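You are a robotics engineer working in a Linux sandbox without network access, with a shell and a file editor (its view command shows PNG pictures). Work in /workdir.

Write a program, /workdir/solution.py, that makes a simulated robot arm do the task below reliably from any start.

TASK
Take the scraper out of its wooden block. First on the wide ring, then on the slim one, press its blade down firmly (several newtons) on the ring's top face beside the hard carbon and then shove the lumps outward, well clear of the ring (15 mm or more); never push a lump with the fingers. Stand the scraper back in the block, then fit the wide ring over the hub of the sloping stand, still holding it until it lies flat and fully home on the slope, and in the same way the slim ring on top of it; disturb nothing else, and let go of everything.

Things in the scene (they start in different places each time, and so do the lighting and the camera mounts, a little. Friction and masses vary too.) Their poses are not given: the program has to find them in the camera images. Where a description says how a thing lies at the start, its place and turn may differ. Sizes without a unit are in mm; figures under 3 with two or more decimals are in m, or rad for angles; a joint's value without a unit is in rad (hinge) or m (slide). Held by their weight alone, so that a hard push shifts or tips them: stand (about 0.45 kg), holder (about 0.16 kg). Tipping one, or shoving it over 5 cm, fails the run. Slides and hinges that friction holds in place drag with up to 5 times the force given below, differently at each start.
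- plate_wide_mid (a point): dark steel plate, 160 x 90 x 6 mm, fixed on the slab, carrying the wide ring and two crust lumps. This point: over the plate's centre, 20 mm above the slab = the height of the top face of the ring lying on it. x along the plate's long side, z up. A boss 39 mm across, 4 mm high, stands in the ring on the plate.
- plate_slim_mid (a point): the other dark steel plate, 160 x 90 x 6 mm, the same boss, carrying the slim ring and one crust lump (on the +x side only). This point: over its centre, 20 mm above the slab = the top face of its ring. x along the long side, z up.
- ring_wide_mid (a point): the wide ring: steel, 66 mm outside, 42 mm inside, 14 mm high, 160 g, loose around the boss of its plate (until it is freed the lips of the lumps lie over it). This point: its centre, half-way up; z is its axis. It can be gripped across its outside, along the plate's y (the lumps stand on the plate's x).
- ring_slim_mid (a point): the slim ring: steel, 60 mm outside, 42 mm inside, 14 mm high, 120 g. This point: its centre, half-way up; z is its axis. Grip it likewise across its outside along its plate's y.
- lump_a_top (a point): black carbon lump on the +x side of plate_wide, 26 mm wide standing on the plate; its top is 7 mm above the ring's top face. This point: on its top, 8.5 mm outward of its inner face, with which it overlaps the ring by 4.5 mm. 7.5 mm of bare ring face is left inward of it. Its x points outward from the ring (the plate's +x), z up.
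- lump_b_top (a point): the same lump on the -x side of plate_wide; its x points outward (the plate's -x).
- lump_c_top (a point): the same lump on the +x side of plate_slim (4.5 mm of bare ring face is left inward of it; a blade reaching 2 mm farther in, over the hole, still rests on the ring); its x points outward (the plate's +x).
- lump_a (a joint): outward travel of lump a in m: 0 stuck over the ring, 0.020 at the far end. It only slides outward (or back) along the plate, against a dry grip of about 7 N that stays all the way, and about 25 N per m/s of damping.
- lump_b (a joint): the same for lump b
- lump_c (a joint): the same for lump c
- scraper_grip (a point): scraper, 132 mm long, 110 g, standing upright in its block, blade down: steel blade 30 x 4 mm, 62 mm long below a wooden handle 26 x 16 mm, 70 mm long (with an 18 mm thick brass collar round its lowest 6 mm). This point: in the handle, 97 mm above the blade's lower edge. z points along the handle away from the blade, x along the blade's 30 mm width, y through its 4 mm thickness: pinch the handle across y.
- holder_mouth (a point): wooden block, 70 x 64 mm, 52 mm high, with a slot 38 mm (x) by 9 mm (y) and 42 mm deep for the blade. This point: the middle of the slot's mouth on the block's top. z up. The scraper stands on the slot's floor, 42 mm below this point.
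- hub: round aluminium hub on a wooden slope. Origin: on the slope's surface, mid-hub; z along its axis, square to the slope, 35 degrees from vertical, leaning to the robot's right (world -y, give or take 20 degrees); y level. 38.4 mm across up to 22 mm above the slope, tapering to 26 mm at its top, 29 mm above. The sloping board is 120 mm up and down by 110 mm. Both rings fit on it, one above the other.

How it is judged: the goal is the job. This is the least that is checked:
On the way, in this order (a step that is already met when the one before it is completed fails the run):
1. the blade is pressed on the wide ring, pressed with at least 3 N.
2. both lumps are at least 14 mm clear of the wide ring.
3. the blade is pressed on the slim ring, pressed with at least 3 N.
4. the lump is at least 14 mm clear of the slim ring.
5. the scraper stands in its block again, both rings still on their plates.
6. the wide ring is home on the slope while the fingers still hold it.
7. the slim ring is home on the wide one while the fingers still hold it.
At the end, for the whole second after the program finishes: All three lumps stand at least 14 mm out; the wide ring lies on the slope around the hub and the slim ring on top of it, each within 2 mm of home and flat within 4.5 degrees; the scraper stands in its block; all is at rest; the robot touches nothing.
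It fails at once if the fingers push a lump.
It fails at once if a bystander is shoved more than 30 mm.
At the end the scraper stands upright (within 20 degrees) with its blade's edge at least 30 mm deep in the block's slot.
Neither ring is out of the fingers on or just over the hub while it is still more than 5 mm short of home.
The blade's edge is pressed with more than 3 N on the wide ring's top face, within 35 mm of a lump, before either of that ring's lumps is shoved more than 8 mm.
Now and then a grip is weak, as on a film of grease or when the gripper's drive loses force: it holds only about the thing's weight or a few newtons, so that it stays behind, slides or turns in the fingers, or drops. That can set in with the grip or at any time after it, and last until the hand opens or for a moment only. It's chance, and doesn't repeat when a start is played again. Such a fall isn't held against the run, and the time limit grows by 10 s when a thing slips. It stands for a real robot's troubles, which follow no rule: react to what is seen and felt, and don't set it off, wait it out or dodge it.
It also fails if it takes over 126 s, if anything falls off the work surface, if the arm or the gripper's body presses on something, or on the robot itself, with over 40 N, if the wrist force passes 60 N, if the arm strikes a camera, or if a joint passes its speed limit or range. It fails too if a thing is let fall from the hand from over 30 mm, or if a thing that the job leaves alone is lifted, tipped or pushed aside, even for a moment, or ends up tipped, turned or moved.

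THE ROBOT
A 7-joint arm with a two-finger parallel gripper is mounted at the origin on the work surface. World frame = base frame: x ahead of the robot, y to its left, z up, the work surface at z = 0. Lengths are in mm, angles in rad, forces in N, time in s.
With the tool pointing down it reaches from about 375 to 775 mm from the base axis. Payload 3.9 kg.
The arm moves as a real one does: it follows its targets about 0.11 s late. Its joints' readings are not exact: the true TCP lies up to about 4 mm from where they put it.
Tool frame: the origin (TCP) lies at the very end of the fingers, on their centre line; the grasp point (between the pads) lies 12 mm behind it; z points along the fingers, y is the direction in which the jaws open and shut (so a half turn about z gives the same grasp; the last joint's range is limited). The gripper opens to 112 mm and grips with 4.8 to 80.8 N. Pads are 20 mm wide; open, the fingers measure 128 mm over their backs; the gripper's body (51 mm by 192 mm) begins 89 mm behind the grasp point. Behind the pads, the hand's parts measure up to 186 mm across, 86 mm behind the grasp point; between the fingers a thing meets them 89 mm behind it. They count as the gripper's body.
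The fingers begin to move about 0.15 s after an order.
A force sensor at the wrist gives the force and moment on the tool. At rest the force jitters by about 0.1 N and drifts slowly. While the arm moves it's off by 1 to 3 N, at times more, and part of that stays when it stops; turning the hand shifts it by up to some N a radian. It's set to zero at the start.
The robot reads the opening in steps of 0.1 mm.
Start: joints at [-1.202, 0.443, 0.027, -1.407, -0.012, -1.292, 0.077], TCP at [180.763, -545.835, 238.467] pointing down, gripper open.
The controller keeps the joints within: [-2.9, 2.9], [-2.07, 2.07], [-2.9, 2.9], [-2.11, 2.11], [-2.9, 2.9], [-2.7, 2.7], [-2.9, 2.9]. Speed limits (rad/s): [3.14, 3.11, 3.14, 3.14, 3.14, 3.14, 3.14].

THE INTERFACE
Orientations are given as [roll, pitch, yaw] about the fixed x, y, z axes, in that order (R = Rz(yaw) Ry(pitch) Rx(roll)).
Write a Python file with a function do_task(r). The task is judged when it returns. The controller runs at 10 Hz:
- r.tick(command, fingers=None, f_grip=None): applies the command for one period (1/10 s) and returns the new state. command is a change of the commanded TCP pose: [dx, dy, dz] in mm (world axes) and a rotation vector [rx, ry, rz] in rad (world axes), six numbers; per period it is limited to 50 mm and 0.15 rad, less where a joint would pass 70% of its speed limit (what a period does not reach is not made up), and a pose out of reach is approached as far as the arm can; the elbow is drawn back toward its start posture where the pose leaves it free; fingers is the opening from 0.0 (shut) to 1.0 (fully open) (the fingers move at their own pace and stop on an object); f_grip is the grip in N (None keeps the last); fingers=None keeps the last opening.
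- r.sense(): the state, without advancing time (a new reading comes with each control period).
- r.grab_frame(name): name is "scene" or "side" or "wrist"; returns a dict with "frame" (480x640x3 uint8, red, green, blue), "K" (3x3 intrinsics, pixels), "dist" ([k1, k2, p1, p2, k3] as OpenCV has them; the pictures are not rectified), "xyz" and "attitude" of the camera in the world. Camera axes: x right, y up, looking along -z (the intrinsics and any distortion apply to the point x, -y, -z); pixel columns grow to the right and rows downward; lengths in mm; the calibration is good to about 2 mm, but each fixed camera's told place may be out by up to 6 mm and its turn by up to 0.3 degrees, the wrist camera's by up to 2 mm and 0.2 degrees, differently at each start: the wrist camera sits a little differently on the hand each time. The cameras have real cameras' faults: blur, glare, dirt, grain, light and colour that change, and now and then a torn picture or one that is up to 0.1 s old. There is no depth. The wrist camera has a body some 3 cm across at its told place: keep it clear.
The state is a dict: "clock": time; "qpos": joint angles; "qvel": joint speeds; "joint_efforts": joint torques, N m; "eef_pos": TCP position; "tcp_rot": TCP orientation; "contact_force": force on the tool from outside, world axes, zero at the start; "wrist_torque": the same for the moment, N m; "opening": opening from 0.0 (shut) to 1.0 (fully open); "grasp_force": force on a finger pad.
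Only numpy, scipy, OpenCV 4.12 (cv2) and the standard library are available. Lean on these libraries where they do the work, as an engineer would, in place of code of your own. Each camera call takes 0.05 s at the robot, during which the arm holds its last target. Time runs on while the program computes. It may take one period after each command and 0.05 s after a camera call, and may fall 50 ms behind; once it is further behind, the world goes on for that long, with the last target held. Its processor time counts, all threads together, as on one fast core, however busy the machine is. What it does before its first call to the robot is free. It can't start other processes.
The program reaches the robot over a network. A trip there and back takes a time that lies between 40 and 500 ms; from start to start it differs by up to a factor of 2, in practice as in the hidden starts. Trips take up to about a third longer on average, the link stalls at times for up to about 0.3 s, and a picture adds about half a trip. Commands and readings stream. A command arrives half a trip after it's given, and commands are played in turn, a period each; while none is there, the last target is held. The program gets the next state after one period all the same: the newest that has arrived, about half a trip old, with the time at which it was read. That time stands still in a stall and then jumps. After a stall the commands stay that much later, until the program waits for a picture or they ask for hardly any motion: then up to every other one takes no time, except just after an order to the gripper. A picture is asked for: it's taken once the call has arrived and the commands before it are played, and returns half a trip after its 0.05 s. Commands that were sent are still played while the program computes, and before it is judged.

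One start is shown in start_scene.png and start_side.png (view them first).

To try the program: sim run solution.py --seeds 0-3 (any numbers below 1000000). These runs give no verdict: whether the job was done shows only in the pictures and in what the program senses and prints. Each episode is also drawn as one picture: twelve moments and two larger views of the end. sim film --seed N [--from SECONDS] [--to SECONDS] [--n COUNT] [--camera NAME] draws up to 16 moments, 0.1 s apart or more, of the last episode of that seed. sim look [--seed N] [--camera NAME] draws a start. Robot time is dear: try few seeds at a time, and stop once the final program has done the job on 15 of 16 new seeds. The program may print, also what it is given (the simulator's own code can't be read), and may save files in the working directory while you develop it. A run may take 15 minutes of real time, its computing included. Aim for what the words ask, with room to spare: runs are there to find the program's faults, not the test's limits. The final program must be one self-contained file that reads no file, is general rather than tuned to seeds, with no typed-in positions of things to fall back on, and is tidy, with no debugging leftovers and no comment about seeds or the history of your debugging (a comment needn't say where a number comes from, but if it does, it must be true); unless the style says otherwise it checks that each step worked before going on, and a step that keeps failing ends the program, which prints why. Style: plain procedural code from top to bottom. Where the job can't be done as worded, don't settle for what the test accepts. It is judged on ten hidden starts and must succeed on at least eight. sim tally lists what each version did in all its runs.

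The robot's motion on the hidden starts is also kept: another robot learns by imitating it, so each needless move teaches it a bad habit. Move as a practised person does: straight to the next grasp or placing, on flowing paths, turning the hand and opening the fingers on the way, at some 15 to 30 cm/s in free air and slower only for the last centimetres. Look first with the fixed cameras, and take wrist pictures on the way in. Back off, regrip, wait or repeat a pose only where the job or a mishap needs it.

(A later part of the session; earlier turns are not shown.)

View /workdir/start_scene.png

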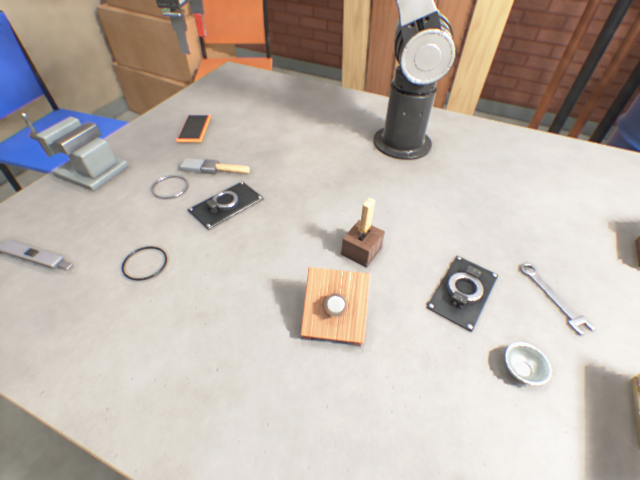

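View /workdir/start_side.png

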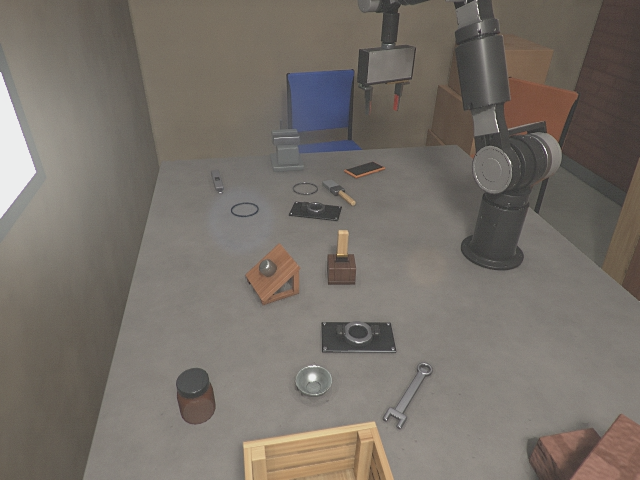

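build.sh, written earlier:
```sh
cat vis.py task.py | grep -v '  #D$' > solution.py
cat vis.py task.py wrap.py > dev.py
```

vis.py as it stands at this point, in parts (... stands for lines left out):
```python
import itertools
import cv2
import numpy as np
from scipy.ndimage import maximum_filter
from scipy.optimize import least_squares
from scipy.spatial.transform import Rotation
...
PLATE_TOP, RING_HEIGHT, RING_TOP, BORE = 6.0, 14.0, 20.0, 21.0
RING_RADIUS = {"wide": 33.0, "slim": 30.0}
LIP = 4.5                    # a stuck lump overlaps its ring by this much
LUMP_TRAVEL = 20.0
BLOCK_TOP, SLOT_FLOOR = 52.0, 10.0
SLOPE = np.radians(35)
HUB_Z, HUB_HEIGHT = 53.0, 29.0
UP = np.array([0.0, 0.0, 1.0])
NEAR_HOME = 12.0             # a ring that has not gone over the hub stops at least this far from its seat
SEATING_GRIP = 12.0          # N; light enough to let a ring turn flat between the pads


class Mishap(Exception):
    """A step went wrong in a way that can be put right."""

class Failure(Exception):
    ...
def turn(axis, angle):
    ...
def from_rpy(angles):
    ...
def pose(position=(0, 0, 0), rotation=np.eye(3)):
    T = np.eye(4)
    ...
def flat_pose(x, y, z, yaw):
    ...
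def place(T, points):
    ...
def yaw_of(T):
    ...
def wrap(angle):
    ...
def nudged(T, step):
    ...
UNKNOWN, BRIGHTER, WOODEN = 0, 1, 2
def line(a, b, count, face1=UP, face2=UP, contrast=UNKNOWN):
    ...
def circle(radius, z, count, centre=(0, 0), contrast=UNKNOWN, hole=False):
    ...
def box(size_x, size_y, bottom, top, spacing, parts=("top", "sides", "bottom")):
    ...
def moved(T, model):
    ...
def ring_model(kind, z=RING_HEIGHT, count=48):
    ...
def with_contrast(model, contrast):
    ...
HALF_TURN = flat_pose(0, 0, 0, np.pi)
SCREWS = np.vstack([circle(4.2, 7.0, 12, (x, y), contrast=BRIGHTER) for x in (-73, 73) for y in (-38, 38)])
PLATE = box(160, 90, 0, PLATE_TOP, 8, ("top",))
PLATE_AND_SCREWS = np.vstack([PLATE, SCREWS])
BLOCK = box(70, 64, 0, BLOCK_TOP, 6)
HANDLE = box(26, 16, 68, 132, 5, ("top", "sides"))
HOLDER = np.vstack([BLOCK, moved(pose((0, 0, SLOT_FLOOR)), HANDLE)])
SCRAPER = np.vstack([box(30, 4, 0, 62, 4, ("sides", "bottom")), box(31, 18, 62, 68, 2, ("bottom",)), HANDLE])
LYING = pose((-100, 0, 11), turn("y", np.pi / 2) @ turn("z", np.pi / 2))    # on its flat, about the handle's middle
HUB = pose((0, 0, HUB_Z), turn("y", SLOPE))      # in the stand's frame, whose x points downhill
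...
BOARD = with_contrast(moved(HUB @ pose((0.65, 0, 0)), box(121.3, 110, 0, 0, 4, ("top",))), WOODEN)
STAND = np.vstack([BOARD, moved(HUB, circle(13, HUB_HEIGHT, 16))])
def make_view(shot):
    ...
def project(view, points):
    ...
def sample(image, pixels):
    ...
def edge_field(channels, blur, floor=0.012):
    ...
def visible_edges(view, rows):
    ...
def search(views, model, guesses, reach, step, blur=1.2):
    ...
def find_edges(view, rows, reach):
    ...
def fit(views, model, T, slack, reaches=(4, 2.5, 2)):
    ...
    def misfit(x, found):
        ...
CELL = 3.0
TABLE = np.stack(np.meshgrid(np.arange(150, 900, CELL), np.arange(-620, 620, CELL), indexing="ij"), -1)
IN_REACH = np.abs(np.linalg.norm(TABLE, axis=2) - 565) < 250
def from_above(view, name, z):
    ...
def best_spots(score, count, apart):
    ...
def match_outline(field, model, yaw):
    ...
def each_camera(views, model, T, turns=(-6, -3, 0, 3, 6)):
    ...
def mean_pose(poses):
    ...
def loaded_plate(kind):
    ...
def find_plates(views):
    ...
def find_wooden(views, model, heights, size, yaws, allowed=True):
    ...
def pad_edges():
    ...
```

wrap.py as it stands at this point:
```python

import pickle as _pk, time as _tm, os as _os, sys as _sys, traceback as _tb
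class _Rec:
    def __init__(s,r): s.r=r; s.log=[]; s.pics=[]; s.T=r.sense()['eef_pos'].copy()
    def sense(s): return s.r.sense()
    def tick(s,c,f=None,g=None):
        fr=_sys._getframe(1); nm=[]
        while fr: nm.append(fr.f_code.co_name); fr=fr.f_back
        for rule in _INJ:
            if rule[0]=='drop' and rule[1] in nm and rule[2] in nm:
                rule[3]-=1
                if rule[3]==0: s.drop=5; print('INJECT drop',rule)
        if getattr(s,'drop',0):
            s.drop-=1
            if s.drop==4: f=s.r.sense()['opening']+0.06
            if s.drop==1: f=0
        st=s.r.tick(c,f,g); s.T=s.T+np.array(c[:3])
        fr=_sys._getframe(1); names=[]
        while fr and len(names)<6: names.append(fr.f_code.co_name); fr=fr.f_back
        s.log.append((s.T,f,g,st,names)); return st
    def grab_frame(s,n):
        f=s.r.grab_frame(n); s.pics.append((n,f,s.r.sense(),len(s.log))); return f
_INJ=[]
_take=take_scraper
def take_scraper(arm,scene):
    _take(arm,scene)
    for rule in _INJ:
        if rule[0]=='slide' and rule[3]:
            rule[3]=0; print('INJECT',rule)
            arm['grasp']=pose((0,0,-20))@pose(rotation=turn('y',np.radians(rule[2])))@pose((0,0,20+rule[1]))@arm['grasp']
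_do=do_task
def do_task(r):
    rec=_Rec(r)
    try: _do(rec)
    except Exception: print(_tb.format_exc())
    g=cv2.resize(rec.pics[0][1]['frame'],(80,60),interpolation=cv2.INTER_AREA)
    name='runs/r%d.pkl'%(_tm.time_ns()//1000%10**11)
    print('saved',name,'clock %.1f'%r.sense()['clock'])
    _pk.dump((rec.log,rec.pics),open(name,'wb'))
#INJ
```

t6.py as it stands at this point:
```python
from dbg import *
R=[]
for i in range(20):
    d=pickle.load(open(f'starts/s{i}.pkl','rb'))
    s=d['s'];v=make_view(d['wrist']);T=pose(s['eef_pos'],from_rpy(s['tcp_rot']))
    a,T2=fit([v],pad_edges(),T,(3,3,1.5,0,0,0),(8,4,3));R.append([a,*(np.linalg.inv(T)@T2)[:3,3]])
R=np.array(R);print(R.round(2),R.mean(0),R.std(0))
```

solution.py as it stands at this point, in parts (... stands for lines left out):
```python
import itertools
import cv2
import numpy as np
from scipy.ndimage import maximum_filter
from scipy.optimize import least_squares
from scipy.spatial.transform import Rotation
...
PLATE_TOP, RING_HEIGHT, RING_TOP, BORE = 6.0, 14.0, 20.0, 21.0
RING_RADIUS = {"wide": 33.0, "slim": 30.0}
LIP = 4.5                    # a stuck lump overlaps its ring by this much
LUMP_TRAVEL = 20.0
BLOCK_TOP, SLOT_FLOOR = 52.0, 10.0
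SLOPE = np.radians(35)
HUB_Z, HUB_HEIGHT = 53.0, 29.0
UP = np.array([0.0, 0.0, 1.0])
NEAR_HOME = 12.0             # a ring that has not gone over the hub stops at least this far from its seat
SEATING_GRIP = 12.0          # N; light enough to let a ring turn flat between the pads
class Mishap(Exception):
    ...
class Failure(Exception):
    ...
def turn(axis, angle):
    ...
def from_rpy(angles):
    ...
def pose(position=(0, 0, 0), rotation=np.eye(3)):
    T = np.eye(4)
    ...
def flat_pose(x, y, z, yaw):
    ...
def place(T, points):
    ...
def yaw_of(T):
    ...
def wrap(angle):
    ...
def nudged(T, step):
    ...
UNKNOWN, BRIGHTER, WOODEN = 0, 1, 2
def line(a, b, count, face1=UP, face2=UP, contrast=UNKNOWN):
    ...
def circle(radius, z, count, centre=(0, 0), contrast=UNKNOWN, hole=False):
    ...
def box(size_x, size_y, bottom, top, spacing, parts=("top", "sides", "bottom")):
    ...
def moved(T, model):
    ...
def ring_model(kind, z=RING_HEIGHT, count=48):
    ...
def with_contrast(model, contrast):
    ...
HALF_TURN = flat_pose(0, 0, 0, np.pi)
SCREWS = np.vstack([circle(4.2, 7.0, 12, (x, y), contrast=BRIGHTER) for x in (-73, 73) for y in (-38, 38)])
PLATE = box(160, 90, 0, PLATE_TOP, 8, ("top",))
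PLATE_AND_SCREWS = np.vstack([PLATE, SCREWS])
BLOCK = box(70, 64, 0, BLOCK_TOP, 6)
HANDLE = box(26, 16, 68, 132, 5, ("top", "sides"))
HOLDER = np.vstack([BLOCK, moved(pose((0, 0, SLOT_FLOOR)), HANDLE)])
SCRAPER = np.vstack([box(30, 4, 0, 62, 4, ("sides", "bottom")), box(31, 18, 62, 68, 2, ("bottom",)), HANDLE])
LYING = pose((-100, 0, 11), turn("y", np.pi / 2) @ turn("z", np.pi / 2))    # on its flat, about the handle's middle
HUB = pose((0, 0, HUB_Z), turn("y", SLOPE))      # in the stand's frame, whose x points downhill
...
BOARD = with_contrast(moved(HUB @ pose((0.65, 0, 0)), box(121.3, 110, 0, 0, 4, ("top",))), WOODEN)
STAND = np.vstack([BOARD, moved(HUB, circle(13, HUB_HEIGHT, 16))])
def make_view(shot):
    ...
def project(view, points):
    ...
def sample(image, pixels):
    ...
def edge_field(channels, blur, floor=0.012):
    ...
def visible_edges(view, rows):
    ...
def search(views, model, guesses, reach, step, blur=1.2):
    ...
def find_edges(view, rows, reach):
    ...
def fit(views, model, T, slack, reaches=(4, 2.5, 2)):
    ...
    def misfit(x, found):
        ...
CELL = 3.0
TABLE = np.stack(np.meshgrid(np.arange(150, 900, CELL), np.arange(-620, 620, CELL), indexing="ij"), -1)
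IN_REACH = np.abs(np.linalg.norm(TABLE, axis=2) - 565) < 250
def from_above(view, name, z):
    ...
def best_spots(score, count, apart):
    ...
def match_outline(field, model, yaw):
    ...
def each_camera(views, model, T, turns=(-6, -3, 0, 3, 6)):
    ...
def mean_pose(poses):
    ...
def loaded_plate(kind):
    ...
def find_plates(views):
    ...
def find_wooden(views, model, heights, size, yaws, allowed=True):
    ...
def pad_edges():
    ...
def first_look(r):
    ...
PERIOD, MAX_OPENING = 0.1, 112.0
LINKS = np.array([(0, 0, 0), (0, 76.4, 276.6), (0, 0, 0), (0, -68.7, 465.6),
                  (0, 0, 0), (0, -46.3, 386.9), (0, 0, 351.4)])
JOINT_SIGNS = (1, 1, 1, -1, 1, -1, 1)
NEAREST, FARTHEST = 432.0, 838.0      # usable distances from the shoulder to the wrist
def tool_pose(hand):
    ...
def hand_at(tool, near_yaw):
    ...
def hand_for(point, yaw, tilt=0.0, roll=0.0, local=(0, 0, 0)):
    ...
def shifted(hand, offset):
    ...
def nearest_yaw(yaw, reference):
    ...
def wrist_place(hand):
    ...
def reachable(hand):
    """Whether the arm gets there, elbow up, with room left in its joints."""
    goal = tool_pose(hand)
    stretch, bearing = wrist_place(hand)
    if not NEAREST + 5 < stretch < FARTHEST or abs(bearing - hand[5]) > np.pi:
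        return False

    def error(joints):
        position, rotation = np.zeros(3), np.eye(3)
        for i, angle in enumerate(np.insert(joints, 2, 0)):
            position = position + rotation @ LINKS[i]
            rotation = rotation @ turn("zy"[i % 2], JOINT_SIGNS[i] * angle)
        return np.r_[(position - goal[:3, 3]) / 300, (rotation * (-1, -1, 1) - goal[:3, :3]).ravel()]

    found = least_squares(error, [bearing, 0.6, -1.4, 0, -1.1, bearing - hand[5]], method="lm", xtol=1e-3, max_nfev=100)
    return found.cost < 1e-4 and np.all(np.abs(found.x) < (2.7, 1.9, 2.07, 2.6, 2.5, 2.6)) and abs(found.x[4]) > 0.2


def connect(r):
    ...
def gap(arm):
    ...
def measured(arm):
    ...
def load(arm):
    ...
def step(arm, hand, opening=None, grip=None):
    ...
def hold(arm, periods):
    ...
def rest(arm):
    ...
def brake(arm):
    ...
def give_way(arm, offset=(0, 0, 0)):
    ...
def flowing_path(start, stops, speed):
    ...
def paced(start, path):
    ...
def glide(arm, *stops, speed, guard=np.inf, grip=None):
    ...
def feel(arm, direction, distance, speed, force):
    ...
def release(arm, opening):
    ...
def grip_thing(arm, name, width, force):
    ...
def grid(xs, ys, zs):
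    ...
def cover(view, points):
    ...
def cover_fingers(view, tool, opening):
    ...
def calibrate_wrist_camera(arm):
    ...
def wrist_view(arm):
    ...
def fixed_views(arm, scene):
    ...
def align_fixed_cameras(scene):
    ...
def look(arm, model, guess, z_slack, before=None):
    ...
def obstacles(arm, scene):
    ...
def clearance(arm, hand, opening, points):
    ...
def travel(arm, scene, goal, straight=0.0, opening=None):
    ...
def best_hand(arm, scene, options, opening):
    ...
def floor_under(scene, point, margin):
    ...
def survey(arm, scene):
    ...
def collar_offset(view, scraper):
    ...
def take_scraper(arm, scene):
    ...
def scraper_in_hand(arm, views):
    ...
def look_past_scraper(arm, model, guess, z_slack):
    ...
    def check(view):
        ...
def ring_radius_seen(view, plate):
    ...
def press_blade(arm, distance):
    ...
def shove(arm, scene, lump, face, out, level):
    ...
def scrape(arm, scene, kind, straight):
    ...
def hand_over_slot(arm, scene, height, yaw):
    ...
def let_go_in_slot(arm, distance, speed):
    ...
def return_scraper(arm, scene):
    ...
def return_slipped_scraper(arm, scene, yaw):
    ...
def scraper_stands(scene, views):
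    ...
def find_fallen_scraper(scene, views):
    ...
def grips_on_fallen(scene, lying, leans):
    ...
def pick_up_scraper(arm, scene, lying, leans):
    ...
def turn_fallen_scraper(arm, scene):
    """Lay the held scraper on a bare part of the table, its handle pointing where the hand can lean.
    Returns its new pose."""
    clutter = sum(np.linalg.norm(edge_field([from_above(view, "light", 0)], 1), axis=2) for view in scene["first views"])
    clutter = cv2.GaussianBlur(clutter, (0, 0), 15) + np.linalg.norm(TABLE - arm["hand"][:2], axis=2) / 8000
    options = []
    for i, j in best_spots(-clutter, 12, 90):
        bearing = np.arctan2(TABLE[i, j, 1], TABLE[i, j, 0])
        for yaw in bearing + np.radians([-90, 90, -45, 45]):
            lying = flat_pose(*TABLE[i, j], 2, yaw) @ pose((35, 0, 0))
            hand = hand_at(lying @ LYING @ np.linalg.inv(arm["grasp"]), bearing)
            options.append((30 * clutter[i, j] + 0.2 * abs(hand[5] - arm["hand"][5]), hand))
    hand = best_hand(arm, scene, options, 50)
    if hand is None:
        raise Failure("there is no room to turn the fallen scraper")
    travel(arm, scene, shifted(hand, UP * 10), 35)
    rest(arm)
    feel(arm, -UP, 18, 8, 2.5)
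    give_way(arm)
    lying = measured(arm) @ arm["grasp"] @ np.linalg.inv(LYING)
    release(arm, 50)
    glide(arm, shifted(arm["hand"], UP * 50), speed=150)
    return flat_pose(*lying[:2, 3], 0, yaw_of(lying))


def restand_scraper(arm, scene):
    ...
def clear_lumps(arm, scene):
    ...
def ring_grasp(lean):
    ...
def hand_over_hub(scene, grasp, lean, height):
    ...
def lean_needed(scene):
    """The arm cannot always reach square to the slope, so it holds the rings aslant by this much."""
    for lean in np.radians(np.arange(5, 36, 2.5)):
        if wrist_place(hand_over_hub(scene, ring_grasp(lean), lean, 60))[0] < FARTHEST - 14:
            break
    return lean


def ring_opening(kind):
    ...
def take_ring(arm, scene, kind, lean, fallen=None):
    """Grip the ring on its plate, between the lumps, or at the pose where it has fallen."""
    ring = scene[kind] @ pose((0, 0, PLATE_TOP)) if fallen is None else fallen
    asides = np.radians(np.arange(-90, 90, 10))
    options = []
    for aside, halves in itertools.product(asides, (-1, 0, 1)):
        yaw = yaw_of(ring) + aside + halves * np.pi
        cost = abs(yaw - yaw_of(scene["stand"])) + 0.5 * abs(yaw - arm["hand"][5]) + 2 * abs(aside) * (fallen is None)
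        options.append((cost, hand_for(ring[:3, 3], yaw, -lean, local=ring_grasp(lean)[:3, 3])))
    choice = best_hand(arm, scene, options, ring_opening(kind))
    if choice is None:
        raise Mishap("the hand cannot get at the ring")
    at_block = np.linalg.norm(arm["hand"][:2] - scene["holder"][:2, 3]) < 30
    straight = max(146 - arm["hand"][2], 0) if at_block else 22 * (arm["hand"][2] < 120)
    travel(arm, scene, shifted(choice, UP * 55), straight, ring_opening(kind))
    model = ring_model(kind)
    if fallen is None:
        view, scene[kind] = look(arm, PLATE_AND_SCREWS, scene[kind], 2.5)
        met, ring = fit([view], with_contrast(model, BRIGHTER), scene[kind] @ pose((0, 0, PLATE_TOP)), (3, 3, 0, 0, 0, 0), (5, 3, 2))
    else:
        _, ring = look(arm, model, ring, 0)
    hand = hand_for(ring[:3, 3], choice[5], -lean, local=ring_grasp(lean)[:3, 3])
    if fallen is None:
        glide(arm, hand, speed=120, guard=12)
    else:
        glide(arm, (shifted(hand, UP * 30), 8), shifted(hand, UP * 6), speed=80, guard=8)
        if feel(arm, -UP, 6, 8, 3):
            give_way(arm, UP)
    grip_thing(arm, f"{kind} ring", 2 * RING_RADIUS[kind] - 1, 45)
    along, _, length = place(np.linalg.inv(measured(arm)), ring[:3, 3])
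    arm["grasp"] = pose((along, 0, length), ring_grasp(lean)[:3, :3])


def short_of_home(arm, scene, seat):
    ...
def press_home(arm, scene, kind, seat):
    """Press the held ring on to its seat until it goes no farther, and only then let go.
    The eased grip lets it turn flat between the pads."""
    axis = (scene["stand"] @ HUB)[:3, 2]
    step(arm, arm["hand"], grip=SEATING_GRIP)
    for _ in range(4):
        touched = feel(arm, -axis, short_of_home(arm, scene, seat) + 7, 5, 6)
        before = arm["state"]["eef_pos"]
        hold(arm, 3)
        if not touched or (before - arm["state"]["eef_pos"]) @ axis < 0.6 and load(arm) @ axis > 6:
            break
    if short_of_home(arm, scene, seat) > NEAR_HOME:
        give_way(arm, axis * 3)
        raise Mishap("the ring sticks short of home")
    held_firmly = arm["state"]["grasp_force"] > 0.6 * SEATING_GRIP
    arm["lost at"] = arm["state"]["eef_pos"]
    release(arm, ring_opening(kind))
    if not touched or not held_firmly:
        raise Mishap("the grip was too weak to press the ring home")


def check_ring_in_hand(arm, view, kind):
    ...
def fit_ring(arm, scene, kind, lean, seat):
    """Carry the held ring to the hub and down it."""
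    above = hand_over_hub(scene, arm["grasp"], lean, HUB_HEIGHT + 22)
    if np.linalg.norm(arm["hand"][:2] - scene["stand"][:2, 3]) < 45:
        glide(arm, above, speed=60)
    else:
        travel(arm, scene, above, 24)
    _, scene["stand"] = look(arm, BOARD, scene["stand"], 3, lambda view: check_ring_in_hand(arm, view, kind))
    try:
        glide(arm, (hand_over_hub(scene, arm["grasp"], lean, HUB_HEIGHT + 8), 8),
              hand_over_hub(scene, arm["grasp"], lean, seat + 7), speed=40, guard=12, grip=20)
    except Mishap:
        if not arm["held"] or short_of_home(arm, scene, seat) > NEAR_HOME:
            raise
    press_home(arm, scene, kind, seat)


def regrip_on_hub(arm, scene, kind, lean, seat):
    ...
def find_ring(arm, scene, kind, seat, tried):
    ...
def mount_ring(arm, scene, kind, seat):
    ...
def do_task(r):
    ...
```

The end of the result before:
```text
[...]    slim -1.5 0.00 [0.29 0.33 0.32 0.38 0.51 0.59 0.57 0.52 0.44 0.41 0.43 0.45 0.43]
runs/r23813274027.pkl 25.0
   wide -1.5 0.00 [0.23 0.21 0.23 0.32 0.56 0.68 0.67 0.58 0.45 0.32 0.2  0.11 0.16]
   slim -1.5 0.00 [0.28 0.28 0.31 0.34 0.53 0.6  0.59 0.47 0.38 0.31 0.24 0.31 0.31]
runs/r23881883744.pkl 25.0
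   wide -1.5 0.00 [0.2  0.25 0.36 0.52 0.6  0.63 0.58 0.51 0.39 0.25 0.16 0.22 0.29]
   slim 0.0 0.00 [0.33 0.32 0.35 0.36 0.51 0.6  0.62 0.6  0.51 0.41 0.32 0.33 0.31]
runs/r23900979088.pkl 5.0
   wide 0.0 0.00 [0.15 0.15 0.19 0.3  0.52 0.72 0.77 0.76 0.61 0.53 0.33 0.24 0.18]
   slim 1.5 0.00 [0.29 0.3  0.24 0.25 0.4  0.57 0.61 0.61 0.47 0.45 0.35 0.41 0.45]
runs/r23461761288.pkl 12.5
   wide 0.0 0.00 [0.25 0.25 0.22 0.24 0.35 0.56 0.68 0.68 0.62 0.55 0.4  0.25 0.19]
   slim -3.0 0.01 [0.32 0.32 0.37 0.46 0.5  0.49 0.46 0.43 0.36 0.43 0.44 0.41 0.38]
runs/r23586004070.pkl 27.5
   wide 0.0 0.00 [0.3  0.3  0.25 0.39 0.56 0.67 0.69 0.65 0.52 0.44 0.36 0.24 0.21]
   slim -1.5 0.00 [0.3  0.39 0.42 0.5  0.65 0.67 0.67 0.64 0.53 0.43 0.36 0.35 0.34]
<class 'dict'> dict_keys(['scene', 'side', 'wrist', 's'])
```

```bash
cd /workdir && python - <<'E'
s=open('task.py').read()
s=s.replace('''> NEAR_HOME:
            raise
''','''> NEAR_HOME:
            raise
        hold(arm, 3)        # it has met its seat early
''')
open('task.py','w').write(s)
s=open('vis.py').read()
s=s.replace('NEAR_HOME = 12.0             # a ring that has not gone over the hub stops at least this far from its seat','NEAR_HOME = 11.0             # a ring that misses the hub stops farther than this from its seat')
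open('vis.py','w').write(s)
E
sh build.sh
cat > t14.py <<'E'
src=open('dev.py').read().split('import pickle as _pk')[0]
exec(src)
import pickle,io,contextlib,os,re,time
if not os.path.exists('scenes.pkl'):
    S=[]
    for i in range(20):
        d=pickle.load(open(f'starts/s{i}.pkl','rb'))
        class F:
            def grab_frame(s,n): return d[n]
        sc=first_look(F()); S.append(({k:sc[k] for k in ('wide','slim','stand','holder')},d['s']))
    pickle.dump(S,open('scenes.pkl','wb'))
S=pickle.load(open('scenes.pkl','rb'))
def step(arm,hand,opening=None,grip=None):
    arm['hand']=hand;arm['n']+=1;T=tool_pose(hand)
    arm['state'].update(eef_pos=hand[:3],tcp_rot=Rotation.from_matrix(T[:3,:3]).as_euler('xyz'))
    if opening: arm['state']['opening']=opening/112
def look(arm,model,guess,z,before=None): return None,guess
def fit(v,m,T,*a): return 1,T
def grip_thing(arm,name,w,f): arm['held']=name;arm['width']=w;arm['state']['opening']=w/112
def press_home(arm,scene,kind,seat): arm['held']=None;arm['state']['opening']=ring_opening(kind)/112
rng=np.random.default_rng(0)
for rep in range(5):
  for i,(sc,st) in enumerate(S):
    scene={k:T@flat_pose(*rng.uniform(-20,20,2)*(rep>0),0,rng.uniform(-.25,.25)*(rep>0)) for k,T in sc.items()}
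    scene['on plates']=set(RING_RADIUS)
    class R:
        def sense(s): return dict(st)
    arm=connect(R());arm['n']=0;arm['zero']=st['contact_force']
    step(arm,hand_for(place(scene['holder'],(0,0,85)),nearest_yaw(yaw_of(scene['holder']),0)),42)
    o=io.StringIO();err=''
    lean=lean_needed(scene)
    with contextlib.redirect_stdout(o):
        try:
            for kind,seat in (('wide',0),('slim',14)):
                scene['on plates'].remove(kind);take_ring(arm,scene,kind,lean);fit_ring(arm,scene,kind,lean,seat)
        except Mishap as e: err=str(e)
    t=o.getvalue();m=[float(x) for x in re.findall(r'margin (\S+)',t)]
    bh=re.findall(r'room (\d+) \[.* (\S+)\]',t)
    if rep==0 or err or min(m)<0 or min(int(b[0]) for b in bh)<10: print(rep,i,'lean %.0f'%np.degrees(lean),m,bh,'plate yaws',[round(np.degrees(yaw_of(scene[k]))) for k in RING_RADIUS],arm['n'],err)
E
python t14.py | grep -v first
```

```text
0 0 lean 18 [11.6, 4.0, 2.2, 2.9] [('25', '-15.'), ('20', '25.')] plate yaws [5, 25] 133 
0 1 lean 25 [12.9, 4.0, 5.2, 3.3] [('31', '48.'), ('36', '-25.')] plate yaws [38, -25] 144 
0 2 lean 22 [10.7, 3.0, 2.8, 4.0] [('39', '-3.'), ('30', '1.')] plate yaws [-3, -9] 137 
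0 3 lean 25 [11.9, 4.0, 3.1, 4.0] [('38', '3.'), ('14', '-35.')] plate yaws [3, -5] 144 
0 4 lean 12 [11.4, 4.0, 0.6, 4.0] [('41', '20.'), ('25', '123.')] plate yaws [20, -37] 151 
0 5 lean 28 [11.7, 4.0, 3.5, 3.4] [('38', '-7.'), ('35', '-44.')] plate yaws [-7, -44] 140 
0 6 lean 10 [11.2, 4.0, 3.2, 3.9] [('36', '8.'), ('40', '-18.')] plate yaws [8, -18] 124 
0 7 lean 5 [11.7, 1.3, 0.2, 2.4] [('43', '13.'), ('41', '9.')] plate yaws [13, 9] 123 
0 8 lean 12 [10.6, 4.0, 2.1, 4.0] [('13', '79.'), ('39', '-43.')] plate yaws [39, -43] 139 
0 9 lean 25 [11.5, 0.9, 3.0, 4.0] [('31', '6.'), ('14', '-37.')] plate yaws [-4, -7] 142 
0 10 lean 25 [7.2, 4.0, 3.1, 3.6] [('15', '155.'), ('36', '5.')] plate yaws [5, 5] 150 
0 11 lean 5 [11.4, 4.0, 12.3, 4.0] [('43', '-11.'), ('41', '-62.')] plate yaws [-11, -62] 130 
0 12 lean 22 [] [] plate yaws [-30, -4] 1 the hand cannot get at the ring
0 13 lean 25 [9.2, 4.0, 3.0, 4.0] [('5', '-140.'), ('14', '-57.')] plate yaws [-10, -27] 153 
0 14 lean 30 [11.2, 4.0, 10.6, 0.8] [('29', '38.'), ('35', '2.')] plate yaws [28, 2] 140 
0 15 lean 25 [1.5, 0.7, 3.0, 0.8] [('14', '-24.'), ('8', '-128.')] plate yaws [-4, 12] 143 
0 16 lean 28 [9.2, 4.0] [('38', '11.')] plate yaws [11, 16] 71 the hand cannot get at the ring
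0 17 lean 18 [19.0, 1.2, 2.9, 0.1] [('40', '14.'), ('38', '-13.')] plate yaws [14, -13] 124 
0 18 lean 10 [11.0, 3.1, 1.9, 3.1] [('42', '16.'), ('34', '0.')] plate yaws [16, 0] 125 
0 19 lean 12 [11.2, 0.4, 0.8, 4.0] [('41', '10.'), ('39', '-17.')] plate yaws [10, -17] 129 
1 2 lean 22 [10.5, 2.6, 1.3, 4.0] [('39', '-1.'), ('9', '17.')] plate yaws [-1, -23] 140 
1 10 lean 25 [2.8, 4.0, 3.3, 1.7] [('8', '144.'), ('36', '-9.')] plate yaws [4, -9] 147 
1 12 lean 22 [11.3, 4.0, 4.5, 2.9] [('5', '97.'), ('37', '2.')] plate yaws [-33, 2] 157 
1 13 lean 22 [13.3, 4.0, 1.6, 4.0] [('5', '37.'), ('30', '155.')] plate yaws [-13, -15] 161 
1 15 lean 25 [0.5, 4.0, 2.9, 3.4] [('8', '-36.'), ('5', '-117.')] plate yaws [4, 13] 140 
1 16 lean 22 [9.7, 4.0, 0.2, 1.5] [('39', '18.'), ('5', '139.')] plate yaws [18, 9] 144 
2 3 lean 22 [11.8, 4.0, 2.7, 4.0] [('39', '3.'), ('9', '-43.')] plate yaws [3, -3] 143 
2 10 lean 22 [6.8, 4.0, 1.3, 4.0] [('9', '150.'), ('37', '8.')] plate yaws [10, 8] 150 
2 13 lean 28 [] [] plate yaws [-18, -34] 1 the hand cannot get at the ring
2 15 lean 22 [15.8, 1.7, 3.1, 3.4] [('14', '34.'), ('9', '-132.')] plate yaws [4, 8] 141 
2 16 lean 28 [9.8, 1.0, 2.6, 4.0] [('38', '-1.'), ('4', '137.')] plate yaws [-1, 7] 149 
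3 12 lean 25 [] [] plate yaws [-29, 5] 1 the hand cannot get at the ring
3 13 lean 28 [12.5, 2.4, 2.8, 4.0] [('4', '41.'), ('28', '149.')] plate yaws [-9, -21] 158 
3 15 lean 25 [2.0, 1.4, 2.9, 4.0] [('11', '-22.'), ('8', '-120.')] plate yaws [8, 20] 141 
3 16 lean 28 [9.7, 0.4] [('38', '9.')] plate yaws [9, 14] 70 the hand cannot get at the ring
4 8 lean 12 [12.2, 4.0, 0.0, 4.0] [('7', '-102.'), ('39', '-51.')] plate yaws [28, -51] 152 
4 12 lean 22 [10.8, 4.0, 4.9, 3.7] [('5', '87.'), ('37', '-16.')] plate yaws [-43, -16] 156 
4 13 lean 25 [] [] plate yaws [-15, -26] 1 the hand cannot get at the ring
4 15 lean 25 [8.8, 4.0, 3.5, 4.0] [('8', '-34.'), ('8', '-120.')] plate yaws [6, 20] 138 
4 16 lean 28 [9.1, 4.0] [('38', '14.')] plate yaws [14, 17] 72 the hand cannot get at the ring
```

```bash
cd /workdir && cat > t15.py <<'E'
exec(open('t14.py').read().split('rng=np')[0])
pol=lambda T:'r%.0f b%.0f y%.0f'%(np.hypot(*T[:2,3]),np.degrees(np.arctan2(T[1,3],T[0,3])),np.degrees(yaw_of(T)))
for i,(sc,st) in enumerate(S): print(i,{k:pol(T) for k,T in sc.items()})
for i,kind in ((12,'wide'),(13,'wide'),(16,'slim'),(15,'slim')):
    sc,st=S[i];scene=dict(sc);scene['on plates']=set();arm={'held':None};lean=lean_needed(scene);ring=scene[kind]@pose((0,0,6));pts=obstacles(arm,scene)
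    print(i,kind)
    for yaw in range(-200,201,10):
        h=hand_for(ring[:3,3],np.radians(yaw),-lean,local=ring_grasp(lean)[:3,3]);c=clearance(arm,h,ring_opening(kind),pts)
        if c>1: print('  ',yaw,'room %.0f'%c,'stretch %.0f'%wrist_place(h)[0],'rel %.0f'%(yaw-np.degrees(wrist_place(h)[1])),reachable(h))
E
python t15.py
```

```text
0 {'wide': 'r534 b29 y5', 'slim': 'r503 b-18 y25', 'stand': 'r666 b-1 y-17', 'holder': 'r454 b-4 y6'}
1 {'wide': 'r485 b-14 y38', 'slim': 'r662 b33 y-25', 'stand': 'r697 b-11 y10', 'holder': 'r486 b6 y37'}
2 {'wide': 'r636 b25 y-3', 'slim': 'r554 b-20 y-9', 'stand': 'r678 b3 y-4', 'holder': 'r544 b-6 y-20'}
3 {'wide': 'r619 b-32 y3', 'slim': 'r489 b39 y-5', 'stand': 'r712 b10 y-17', 'holder': 'r587 b-8 y23'}
4 {'wide': 'r571 b33 y20', 'slim': 'r465 b-18 y-37', 'stand': 'r636 b-11 y7', 'holder': 'r597 b11 y4'}
5 {'wide': 'r603 b-29 y-7', 'slim': 'r636 b29 y-44', 'stand': 'r704 b9 y2', 'holder': 'r496 b7 y3'}
6 {'wide': 'r642 b25 y8', 'slim': 'r624 b-16 y-18', 'stand': 'r616 b8 y6', 'holder': 'r469 b2 y17'}
7 {'wide': 'r561 b-24 y13', 'slim': 'r551 b17 y9', 'stand': 'r600 b-6 y-10', 'holder': 'r427 b-7 y-28'}
8 {'wide': 'r471 b24 y39', 'slim': 'r535 b-35 y-43', 'stand': 'r640 b-7 y14', 'holder': 'r452 b-15 y-20'}
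9 {'wide': 'r544 b-30 y-4', 'slim': 'r532 b29 y-7', 'stand': 'r704 b1 y-8', 'holder': 'r505 b7 y20'}
10 {'wide': 'r494 b23 y5', 'slim': 'r574 b-23 y5', 'stand': 'r698 b-7 y-10', 'holder': 'r557 b9 y6'}
11 {'wide': 'r564 b10 y-11', 'slim': 'r482 b-36 y-62', 'stand': 'r604 b-9 y17', 'holder': 'r444 b-11 y-6'}
12 {'wide': 'r478 b-38 y-30', 'slim': 'r630 b32 y-4', 'stand': 'r680 b-5 y7', 'holder': 'r476 b9 y-3'}
13 {'wide': 'r476 b-23 y-10', 'slim': 'r465 b25 y-27', 'stand': 'r704 b6 y-7', 'holder': 'r493 b-5 y11'}
14 {'wide': 'r517 b-21 y28', 'slim': 'r667 b23 y2', 'stand': 'r719 b-4 y0', 'holder': 'r604 b10 y-2'}
15 {'wide': 'r571 b24 y-4', 'slim': 'r434 b-17 y12', 'stand': 'r699 b7 y-7', 'holder': 'r482 b15 y18'}
16 {'wide': 'r620 b-27 y11', 'slim': 'r489 b14 y16', 'stand': 'r707 b2 y17', 'holder': 'r568 b-9 y-38'}
17 {'wide': 'r613 b20 y14', 'slim': 'r557 b-20 y-13', 'stand': 'r656 b-0 y-13', 'holder': 'r426 b5 y34'}
18 {'wide': 'r557 b-16 y16', 'slim': 'r558 b25 y0', 'stand': 'r621 b5 y-13', 'holder': 'r481 b11 y31'}
19 {'wide': 'r631 b-24 y10', 'slim': 'r600 b33 y-17', 'stand': 'r644 b9 y-17', 'holder': 'r488 b-8 y6'}
12 wide
   -200 room 31 stretch 606 rel -166 False
   -190 room 24 stretch 599 rel -158 False
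   -180 room 16 stretch 589 rel -150 False
   -170 room 9 stretch 576 rel -141 False
   -160 room 5 stretch 561 rel -133 False
   -80 room 6 stretch 395 rel -55 False
   -70 room 9 stretch 378 rel -42 False
   -60 room 16 stretch 365 rel -29 False
   -50 room 24 stretch 356 rel -16 False
   -40 room 32 stretch 353 rel -2 False
   -30 room 39 stretch 354 rel 11 False
   -20 room 31 stretch 361 rel 25 False
   -10 room 24 stretch 373 rel 38 False
   0 room 16 stretch 389 rel 51 False
   10 room 9 stretch 408 rel 62 False
   20 room 5 stretch 429 rel 74 False
   100 room 6 stretch 585 rel 147 False
   110 room 9 stretch 596 rel 155 False
   120 room 16 stretch 604 rel 163 False
   130 room 24 stretch 610 rel 171 False
   140 room 32 stretch 612 rel 179 False
   150 room 39 stretch 611 rel 187 False
   160 room 31 stretch 606 rel 194 False
   170 room 24 stretch 599 rel 202 False
   180 room 16 stretch 589 rel 210 False
   190 room 9 stretch 576 rel 219 False
   200 room 5 stretch 561 rel 227 False
13 wide
   -200 room 31 stretch 622 rel -177 False
   -190 room 38 stretch 619 rel -170 False
   -180 room 30 stretch 613 rel -162 False
   -170 room 23 stretch 604 rel -154 False
   -160 room 15 stretch 591 rel -146 False
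   -150 room 8 stretch 576 rel -138 False
   -140 room 5 stretch 558 rel -130 True
   -60 room 5 stretch 374 rel -50 False
   -50 room 9 stretch 357 rel -37 False
   -40 room 16 stretch 344 rel -23 False
   -30 room 23 stretch 337 rel -9 False
   -20 room 31 stretch 336 rel 5 False
   -10 room 38 stretch 341 rel 19 False
   0 room 30 stretch 352 rel 33 False
   10 room 23 stretch 368 rel 46 False
   20 room 15 stretch 388 rel 58 False
   30 room 8 stretch 410 rel 70 False
   40 room 5 stretch 434 rel 81 False
   120 room 5 stretch 600 rel 152 False
   130 room 9 stretch 611 rel 160 False
   140 room 16 stretch 618 rel 167 False
   150 room 23 stretch 622 rel 175 False
   160 room 31 stretch 622 rel 183 False
   170 room 38 stretch 619 rel 190 False
   180 room 30 stretch 613 rel 198 False
   190 room 23 stretch 604 rel 206 False
   200 room 15 stretch 591 rel 214 False
16 slim
   -200 room 10 stretch 628 rel -206 False
   -190 room 17 stretch 638 rel -198 False
   -180 room 24 stretch 645 rel -191 False
   -170 room 31 stretch 648 rel -183 False
   -160 room 32 stretch 648 rel -175 False
   -150 room 25 stretch 644 rel -168 False
   -140 room 17 stretch 636 rel -160 False
   -130 room 10 stretch 625 rel -153 False
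   -120 room 6 stretch 611 rel -145 False
   -110 room 1 stretch 594 rel -137 False
   -30 room 5 stretch 394 rel -60 False
   -20 room 10 stretch 372 rel -48 False
   -10 room 17 stretch 354 rel -35 False
   0 room 24 stretch 342 rel -21 False
   10 room 31 stretch 335 rel -6 False
   20 room 32 stretch 336 rel 9 False
   30 room 25 stretch 344 rel 23 False
   40 room 17 stretch 357 rel 37 False
   50 room 10 stretch 376 rel 50 False
   60 room 6 stretch 399 rel 63 False
   70 room 1 stretch 424 rel 74 False
   150 room 5 stretch 614 rel 146 False
   160 room 10 stretch 628 rel 154 False
   170 room 17 stretch 638 rel 162 False
   180 room 24 stretch 645 rel 169 False
   190 room 31 stretch 648 rel 177 False
   200 room 32 stretch 648 rel 185 False
15 slim
   -200 room 13 stretch 581 rel -182 False
   -190 room 20 stretch 580 rel -175 False
   -180 room 27 stretch 576 rel -167 False
   -170 room 35 stretch 569 rel -160 False
   -160 room 30 stretch 559 rel -152 False
   -150 room 23 stretch 545 rel -144 False
   -140 room 16 stretch 529 rel -136 False
   -130 room 9 stretch 511 rel -128 False
   -120 room 6 stretch 490 rel -120 True
   -40 room 3 stretch 311 rel -34 False
   -30 room 7 stretch 300 rel -19 False
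   -20 room 13 stretch 295 rel -4 False
   -10 room 20 stretch 296 rel 10 False
   0 room 27 stretch 304 rel 25 False
   10 room 35 stretch 317 rel 39 False
   20 room 30 stretch 335 rel 52 False
   30 room 23 stretch 356 rel 64 False
   40 room 16 stretch 379 rel 76 False
   50 room 9 stretch 404 rel 86 False
   60 room 6 stretch 429 rel 96 False
   140 room 3 stretch 572 rel 163 False
   150 room 7 stretch 578 rel 170 False
   160 room 13 stretch 581 rel 178 False
   170 room 20 stretch 580 rel 185 False
   180 room 27 stretch 576 rel 193 False
   190 room 35 stretch 569 rel 200 False
   200 room 30 stretch 559 rel 208 False
```

```bash
cd /workdir && cat > t16.py <<'E'
exec(open('t14.py').read().split('rng=np')[0])
import inspect
def joints(hand):
    goal=tool_pose(hand);stretch,bearing=wrist_place(hand)
    def error(joints):
        position, rotation = np.zeros(3), np.eye(3)
        for i, angle in enumerate(np.insert(joints, 2, 0)):
            position = position + rotation @ LINKS[i]
            rotation = rotation @ turn("zy"[i % 2], JOINT_SIGNS[i] * angle)
        return np.r_[(position - goal[:3, 3]) / 300, (rotation * (-1, -1, 1) - goal[:3, :3]).ravel()]
    return least_squares(error, [bearing, 0.6, -1.4, 0, -1.1, bearing - hand[5]], method="lm", xtol=1e-3, max_nfev=100).x
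for i,kind in ((12,'wide'),(13,'wide'),(16,'slim'),(15,'slim')):
    sc,st=S[i];scene=dict(sc);scene['on plates']=set();arm={'held':None};lean=lean_needed(scene)-np.radians(2.5);ring=scene[kind]@pose((0,0,6));pts=obstacles(arm,scene)
    print(i,kind)
    for yaw in range(-200,201,10):
        h=hand_for(ring[:3,3],np.radians(yaw),-lean,local=ring_grasp(lean)[:3,3]);c=clearance(arm,h,ring_opening(kind),pts)
        if c>1 and wrist_place(h)[0]>432 and abs(joints(h)[5])<3: print('  ',yaw,'room %.0f'%c,'stretch %.0f'%wrist_place(h)[0],joints(h).round(2))
log,pics=pickle.load(open('runs/r23881883744.pkl','rb'))
q=np.array([l[3]['qpos'] for l in log]);i=np.abs(q[:,6]).argmax();print(q[i].round(2))
for l in log:
    if 'grip_thing' in l[4]: last=l
    if 'grip_thing' in l[4] and l[1] is not None:
        h=hand_at(pose(l[3]['eef_pos'],from_rpy(l[3]['tcp_rot'])),0);print(l[3]['qpos'].round(2),joints(h).round(2))
E
python t16.py
```

```text
12 wide
   -200 room 32 stretch 594 [-0.54  0.75 -1.62 -0.07 -1.11  2.99]
   -190 room 24 stretch 587 [-0.51  0.74 -1.65 -0.13 -1.09  2.89]
   -180 room 17 stretch 578 [-0.48  0.73 -1.69 -0.18 -1.05  2.78]
   -170 room 10 stretch 566 [-0.45  0.71 -1.73 -0.24 -1.    2.68]
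   -160 room 6 stretch 552 [-0.42  0.69 -1.78 -0.3  -0.95  2.58]
   20 room 6 stretch 433 [-0.83  0.53 -2.02  0.65 -0.55 -1.74]
   100 room 6 stretch 574 [-0.74  0.72 -1.65  0.24 -1.07 -2.63]
   110 room 10 stretch 584 [-0.71  0.74 -1.62  0.19 -1.1  -2.74]
   120 room 17 stretch 592 [-0.68  0.75 -1.6   0.14 -1.12 -2.85]
   130 room 25 stretch 596 [-0.64  0.75 -1.59  0.09 -1.14 -2.96]
13 wide
   -180 room 31 stretch 601 [-0.26  0.77 -1.6  -0.11 -1.15  2.95]
   -170 room 23 stretch 592 [-0.22  0.76 -1.64 -0.17 -1.12  2.84]
   -160 room 16 stretch 581 [-0.19  0.74 -1.68 -0.23 -1.07  2.75]
   -150 room 9 stretch 566 [-0.16  0.72 -1.74 -0.29 -1.02  2.65]
   -140 room 5 stretch 550 [-0.13  0.69 -1.8  -0.35 -0.96  2.56]
   40 room 5 stretch 438 [-0.62  0.55 -2.    0.71 -0.61 -1.91]
   120 room 6 stretch 589 [-0.48  0.75 -1.6   0.23 -1.13 -2.71]
   130 room 10 stretch 598 [-0.44  0.77 -1.58  0.17 -1.16 -2.81]
   140 room 16 stretch 605 [-0.41  0.78 -1.56  0.12 -1.18 -2.92]
16 slim
   -140 room 18 stretch 624 [ 0.41  0.82 -1.53 -0.13 -1.22  2.92]
   -130 room 11 stretch 614 [ 0.45  0.8  -1.57 -0.19 -1.18  2.82]
   -120 room 7 stretch 601 [ 0.48  0.78 -1.62 -0.25 -1.13  2.73]
   -110 room 2 stretch 585 [ 0.51  0.76 -1.68 -0.32 -1.07  2.64]
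   140 room 1 stretch 588 [ 0.11  0.76 -1.59  0.34 -1.13 -2.54]
   150 room 6 stretch 604 [ 0.14  0.78 -1.55  0.29 -1.18 -2.64]
   160 room 11 stretch 616 [ 0.17  0.8  -1.51  0.23 -1.22 -2.74]
   170 room 17 stretch 626 [ 0.21  0.82 -1.48  0.17 -1.25 -2.84]
   180 room 25 stretch 632 [ 0.25  0.83 -1.47  0.11 -1.27 -2.95]
15 slim
   -170 room 35 stretch 557 [-0.12  0.7  -1.75 -0.13 -1.07  2.93]
   -160 room 31 stretch 547 [-0.08  0.69 -1.78 -0.19 -1.03  2.84]
   -150 room 24 stretch 535 [-0.05  0.67 -1.83 -0.25 -0.99  2.75]
   -140 room 17 stretch 520 [-0.01  0.65 -1.88 -0.32 -0.93  2.66]
   -130 room 10 stretch 503 [ 0.02  0.63 -1.94 -0.39 -0.87  2.58]
   -120 room 7 stretch 484 [ 0.04  0.61 -2.   -0.46 -0.81  2.51]
   140 room 4 stretch 560 [-0.32  0.71 -1.7   0.16 -1.1  -2.86]
   150 room 8 stretch 565 [-0.28  0.72 -1.69  0.1  -1.12 -2.96]
[ 0.11  0.73  0.24 -1.62  0.16 -1.14 -2.46]
[ 0.06  0.5   0.22 -1.71 -0.13 -0.94  0.21] [ 0.21  0.53 -1.66  0.   -0.95  0.1 ]
[ 0.05  0.71  0.33 -1.64  0.11 -1.14 -2.41] [ 0.27  0.75 -1.56  0.31 -1.18 -2.59]
[-0.69  0.52  0.25 -2.02  0.43 -0.27 -0.98] [-0.51  0.56 -1.95  0.75 -0.36 -1.28]
```

```bash
cd /workdir && python - <<'E'
s=open('task.py').read()
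a=s.index('    asides = np.radians(np.arange(-90'); b=s.index('    at_block =')
s=s[:a]+'''    options = []
    for turned, less in itertools.product(np.radians(np.arange(-240, 241, 6)), np.radians([0, 5])):
        yaw, aside = yaw_of(ring) + turned, nearest_yaw(turned, 0) * (fallen is None)
        cost = abs(yaw - yaw_of(scene["stand"])) + 0.5 * abs(yaw - arm["hand"][5]) + 2 * abs(aside) + 60 * less
        options.append((cost, hand_for(ring[:3, 3], yaw, less - lean, local=ring_grasp(lean - less)[:3, 3])))
    choice = best_hand(arm, scene, options, ring_opening(kind))
    if choice is None:
        raise Mishap("the hand cannot get at the ring")
    grasp = ring_grasp(-choice[4])
'''+s[b:]
s=s.replace("hand = hand_for(ring[:3, 3], choice[5], -lean, local=ring_grasp(lean)[:3, 3])","hand = hand_for(ring[:3, 3], choice[5], choice[4], local=grasp[:3, 3])")
s=s.replace("pose((along, 0, length), ring_grasp(lean)[:3, :3])","pose((along, 0, length), grasp[:3, :3])").replace('(arm["grasp"] - ring_grasp(lean))','(arm["grasp"] - grasp)')
s=s.replace("(2.7, 1.9, 2.07, 2.6, 2.5, 2.6)","(2.7, 1.9, 2.07, 2.6, 2.5, 2.76)")
s=s.replace("lean, 60))[0] < FARTHEST - 14:","lean, HUB_HEIGHT + 22))[0] < FARTHEST - 10:")
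open('task.py','w').write(s)
E
sh build.sh; sed -i 's/range(5):/range(10):/; s/if rep==0 or err/if rep==0 and i in (8,10,12,13,15,16) or err/' t14.py; time python t14.py
```

```text
0 8 lean 10 [10.6, 4.0, 1.5, 4.0] [('20', '69.'), ('40', '-43.')] plate yaws [39, -43] 138 
0 10 lean 22 [5.8, 4.0, 2.9, 3.5] [('18', '167.'), ('37', '5.')] plate yaws [5, 5] 155 
0 12 lean 20 [11.3, 4.0, 3.5, 0.7] [('13', '-174.'), ('38', '-4.')] plate yaws [-30, -4] 170 
0 13 lean 25 [9.2, 4.0, 3.0, 4.0] [('11', '-154.'), ('14', '-57.')] plate yaws [-10, -27] 158 
0 15 lean 22 [5.2, 0.7, 2.9, 0.2] [('12', '-16.'), ('24', '-150.')] plate yaws [-4, 12] 149 
0 16 lean 25 [9.3, 4.0, 1.9, 0.1] [('38', '11.'), ('10', '160.')] plate yaws [11, 16] 153 
2 13 lean 28 [12.0, 4.0, 3.1, 4.0] [('7', '120.'), ('13', '-64.')] plate yaws [-18, -34] 153 
3 13 lean 25 [12.4, 2.2, 3.2, 4.0] [('6', '39.'), ('10', '-57.')] plate yaws [-9, -21] 139 
4 16 lean 25 [9.7, 4.0, 2.2, 0.4] [('38', '14.'), ('7', '155.')] plate yaws [14, 17] 151 
5 15 lean 22 [1.9, 4.0, 2.9, 4.0] [('8', '-40.'), ('32', '-148.')] plate yaws [2, 26] 152 
6 13 lean 25 [11.0, 4.0, 3.0, 4.0] [('6', '43.'), ('36', '164.')] plate yaws [-5, -16] 163 

real	0m40.975s
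user	0m41.276s
sys	0m0.112s
```

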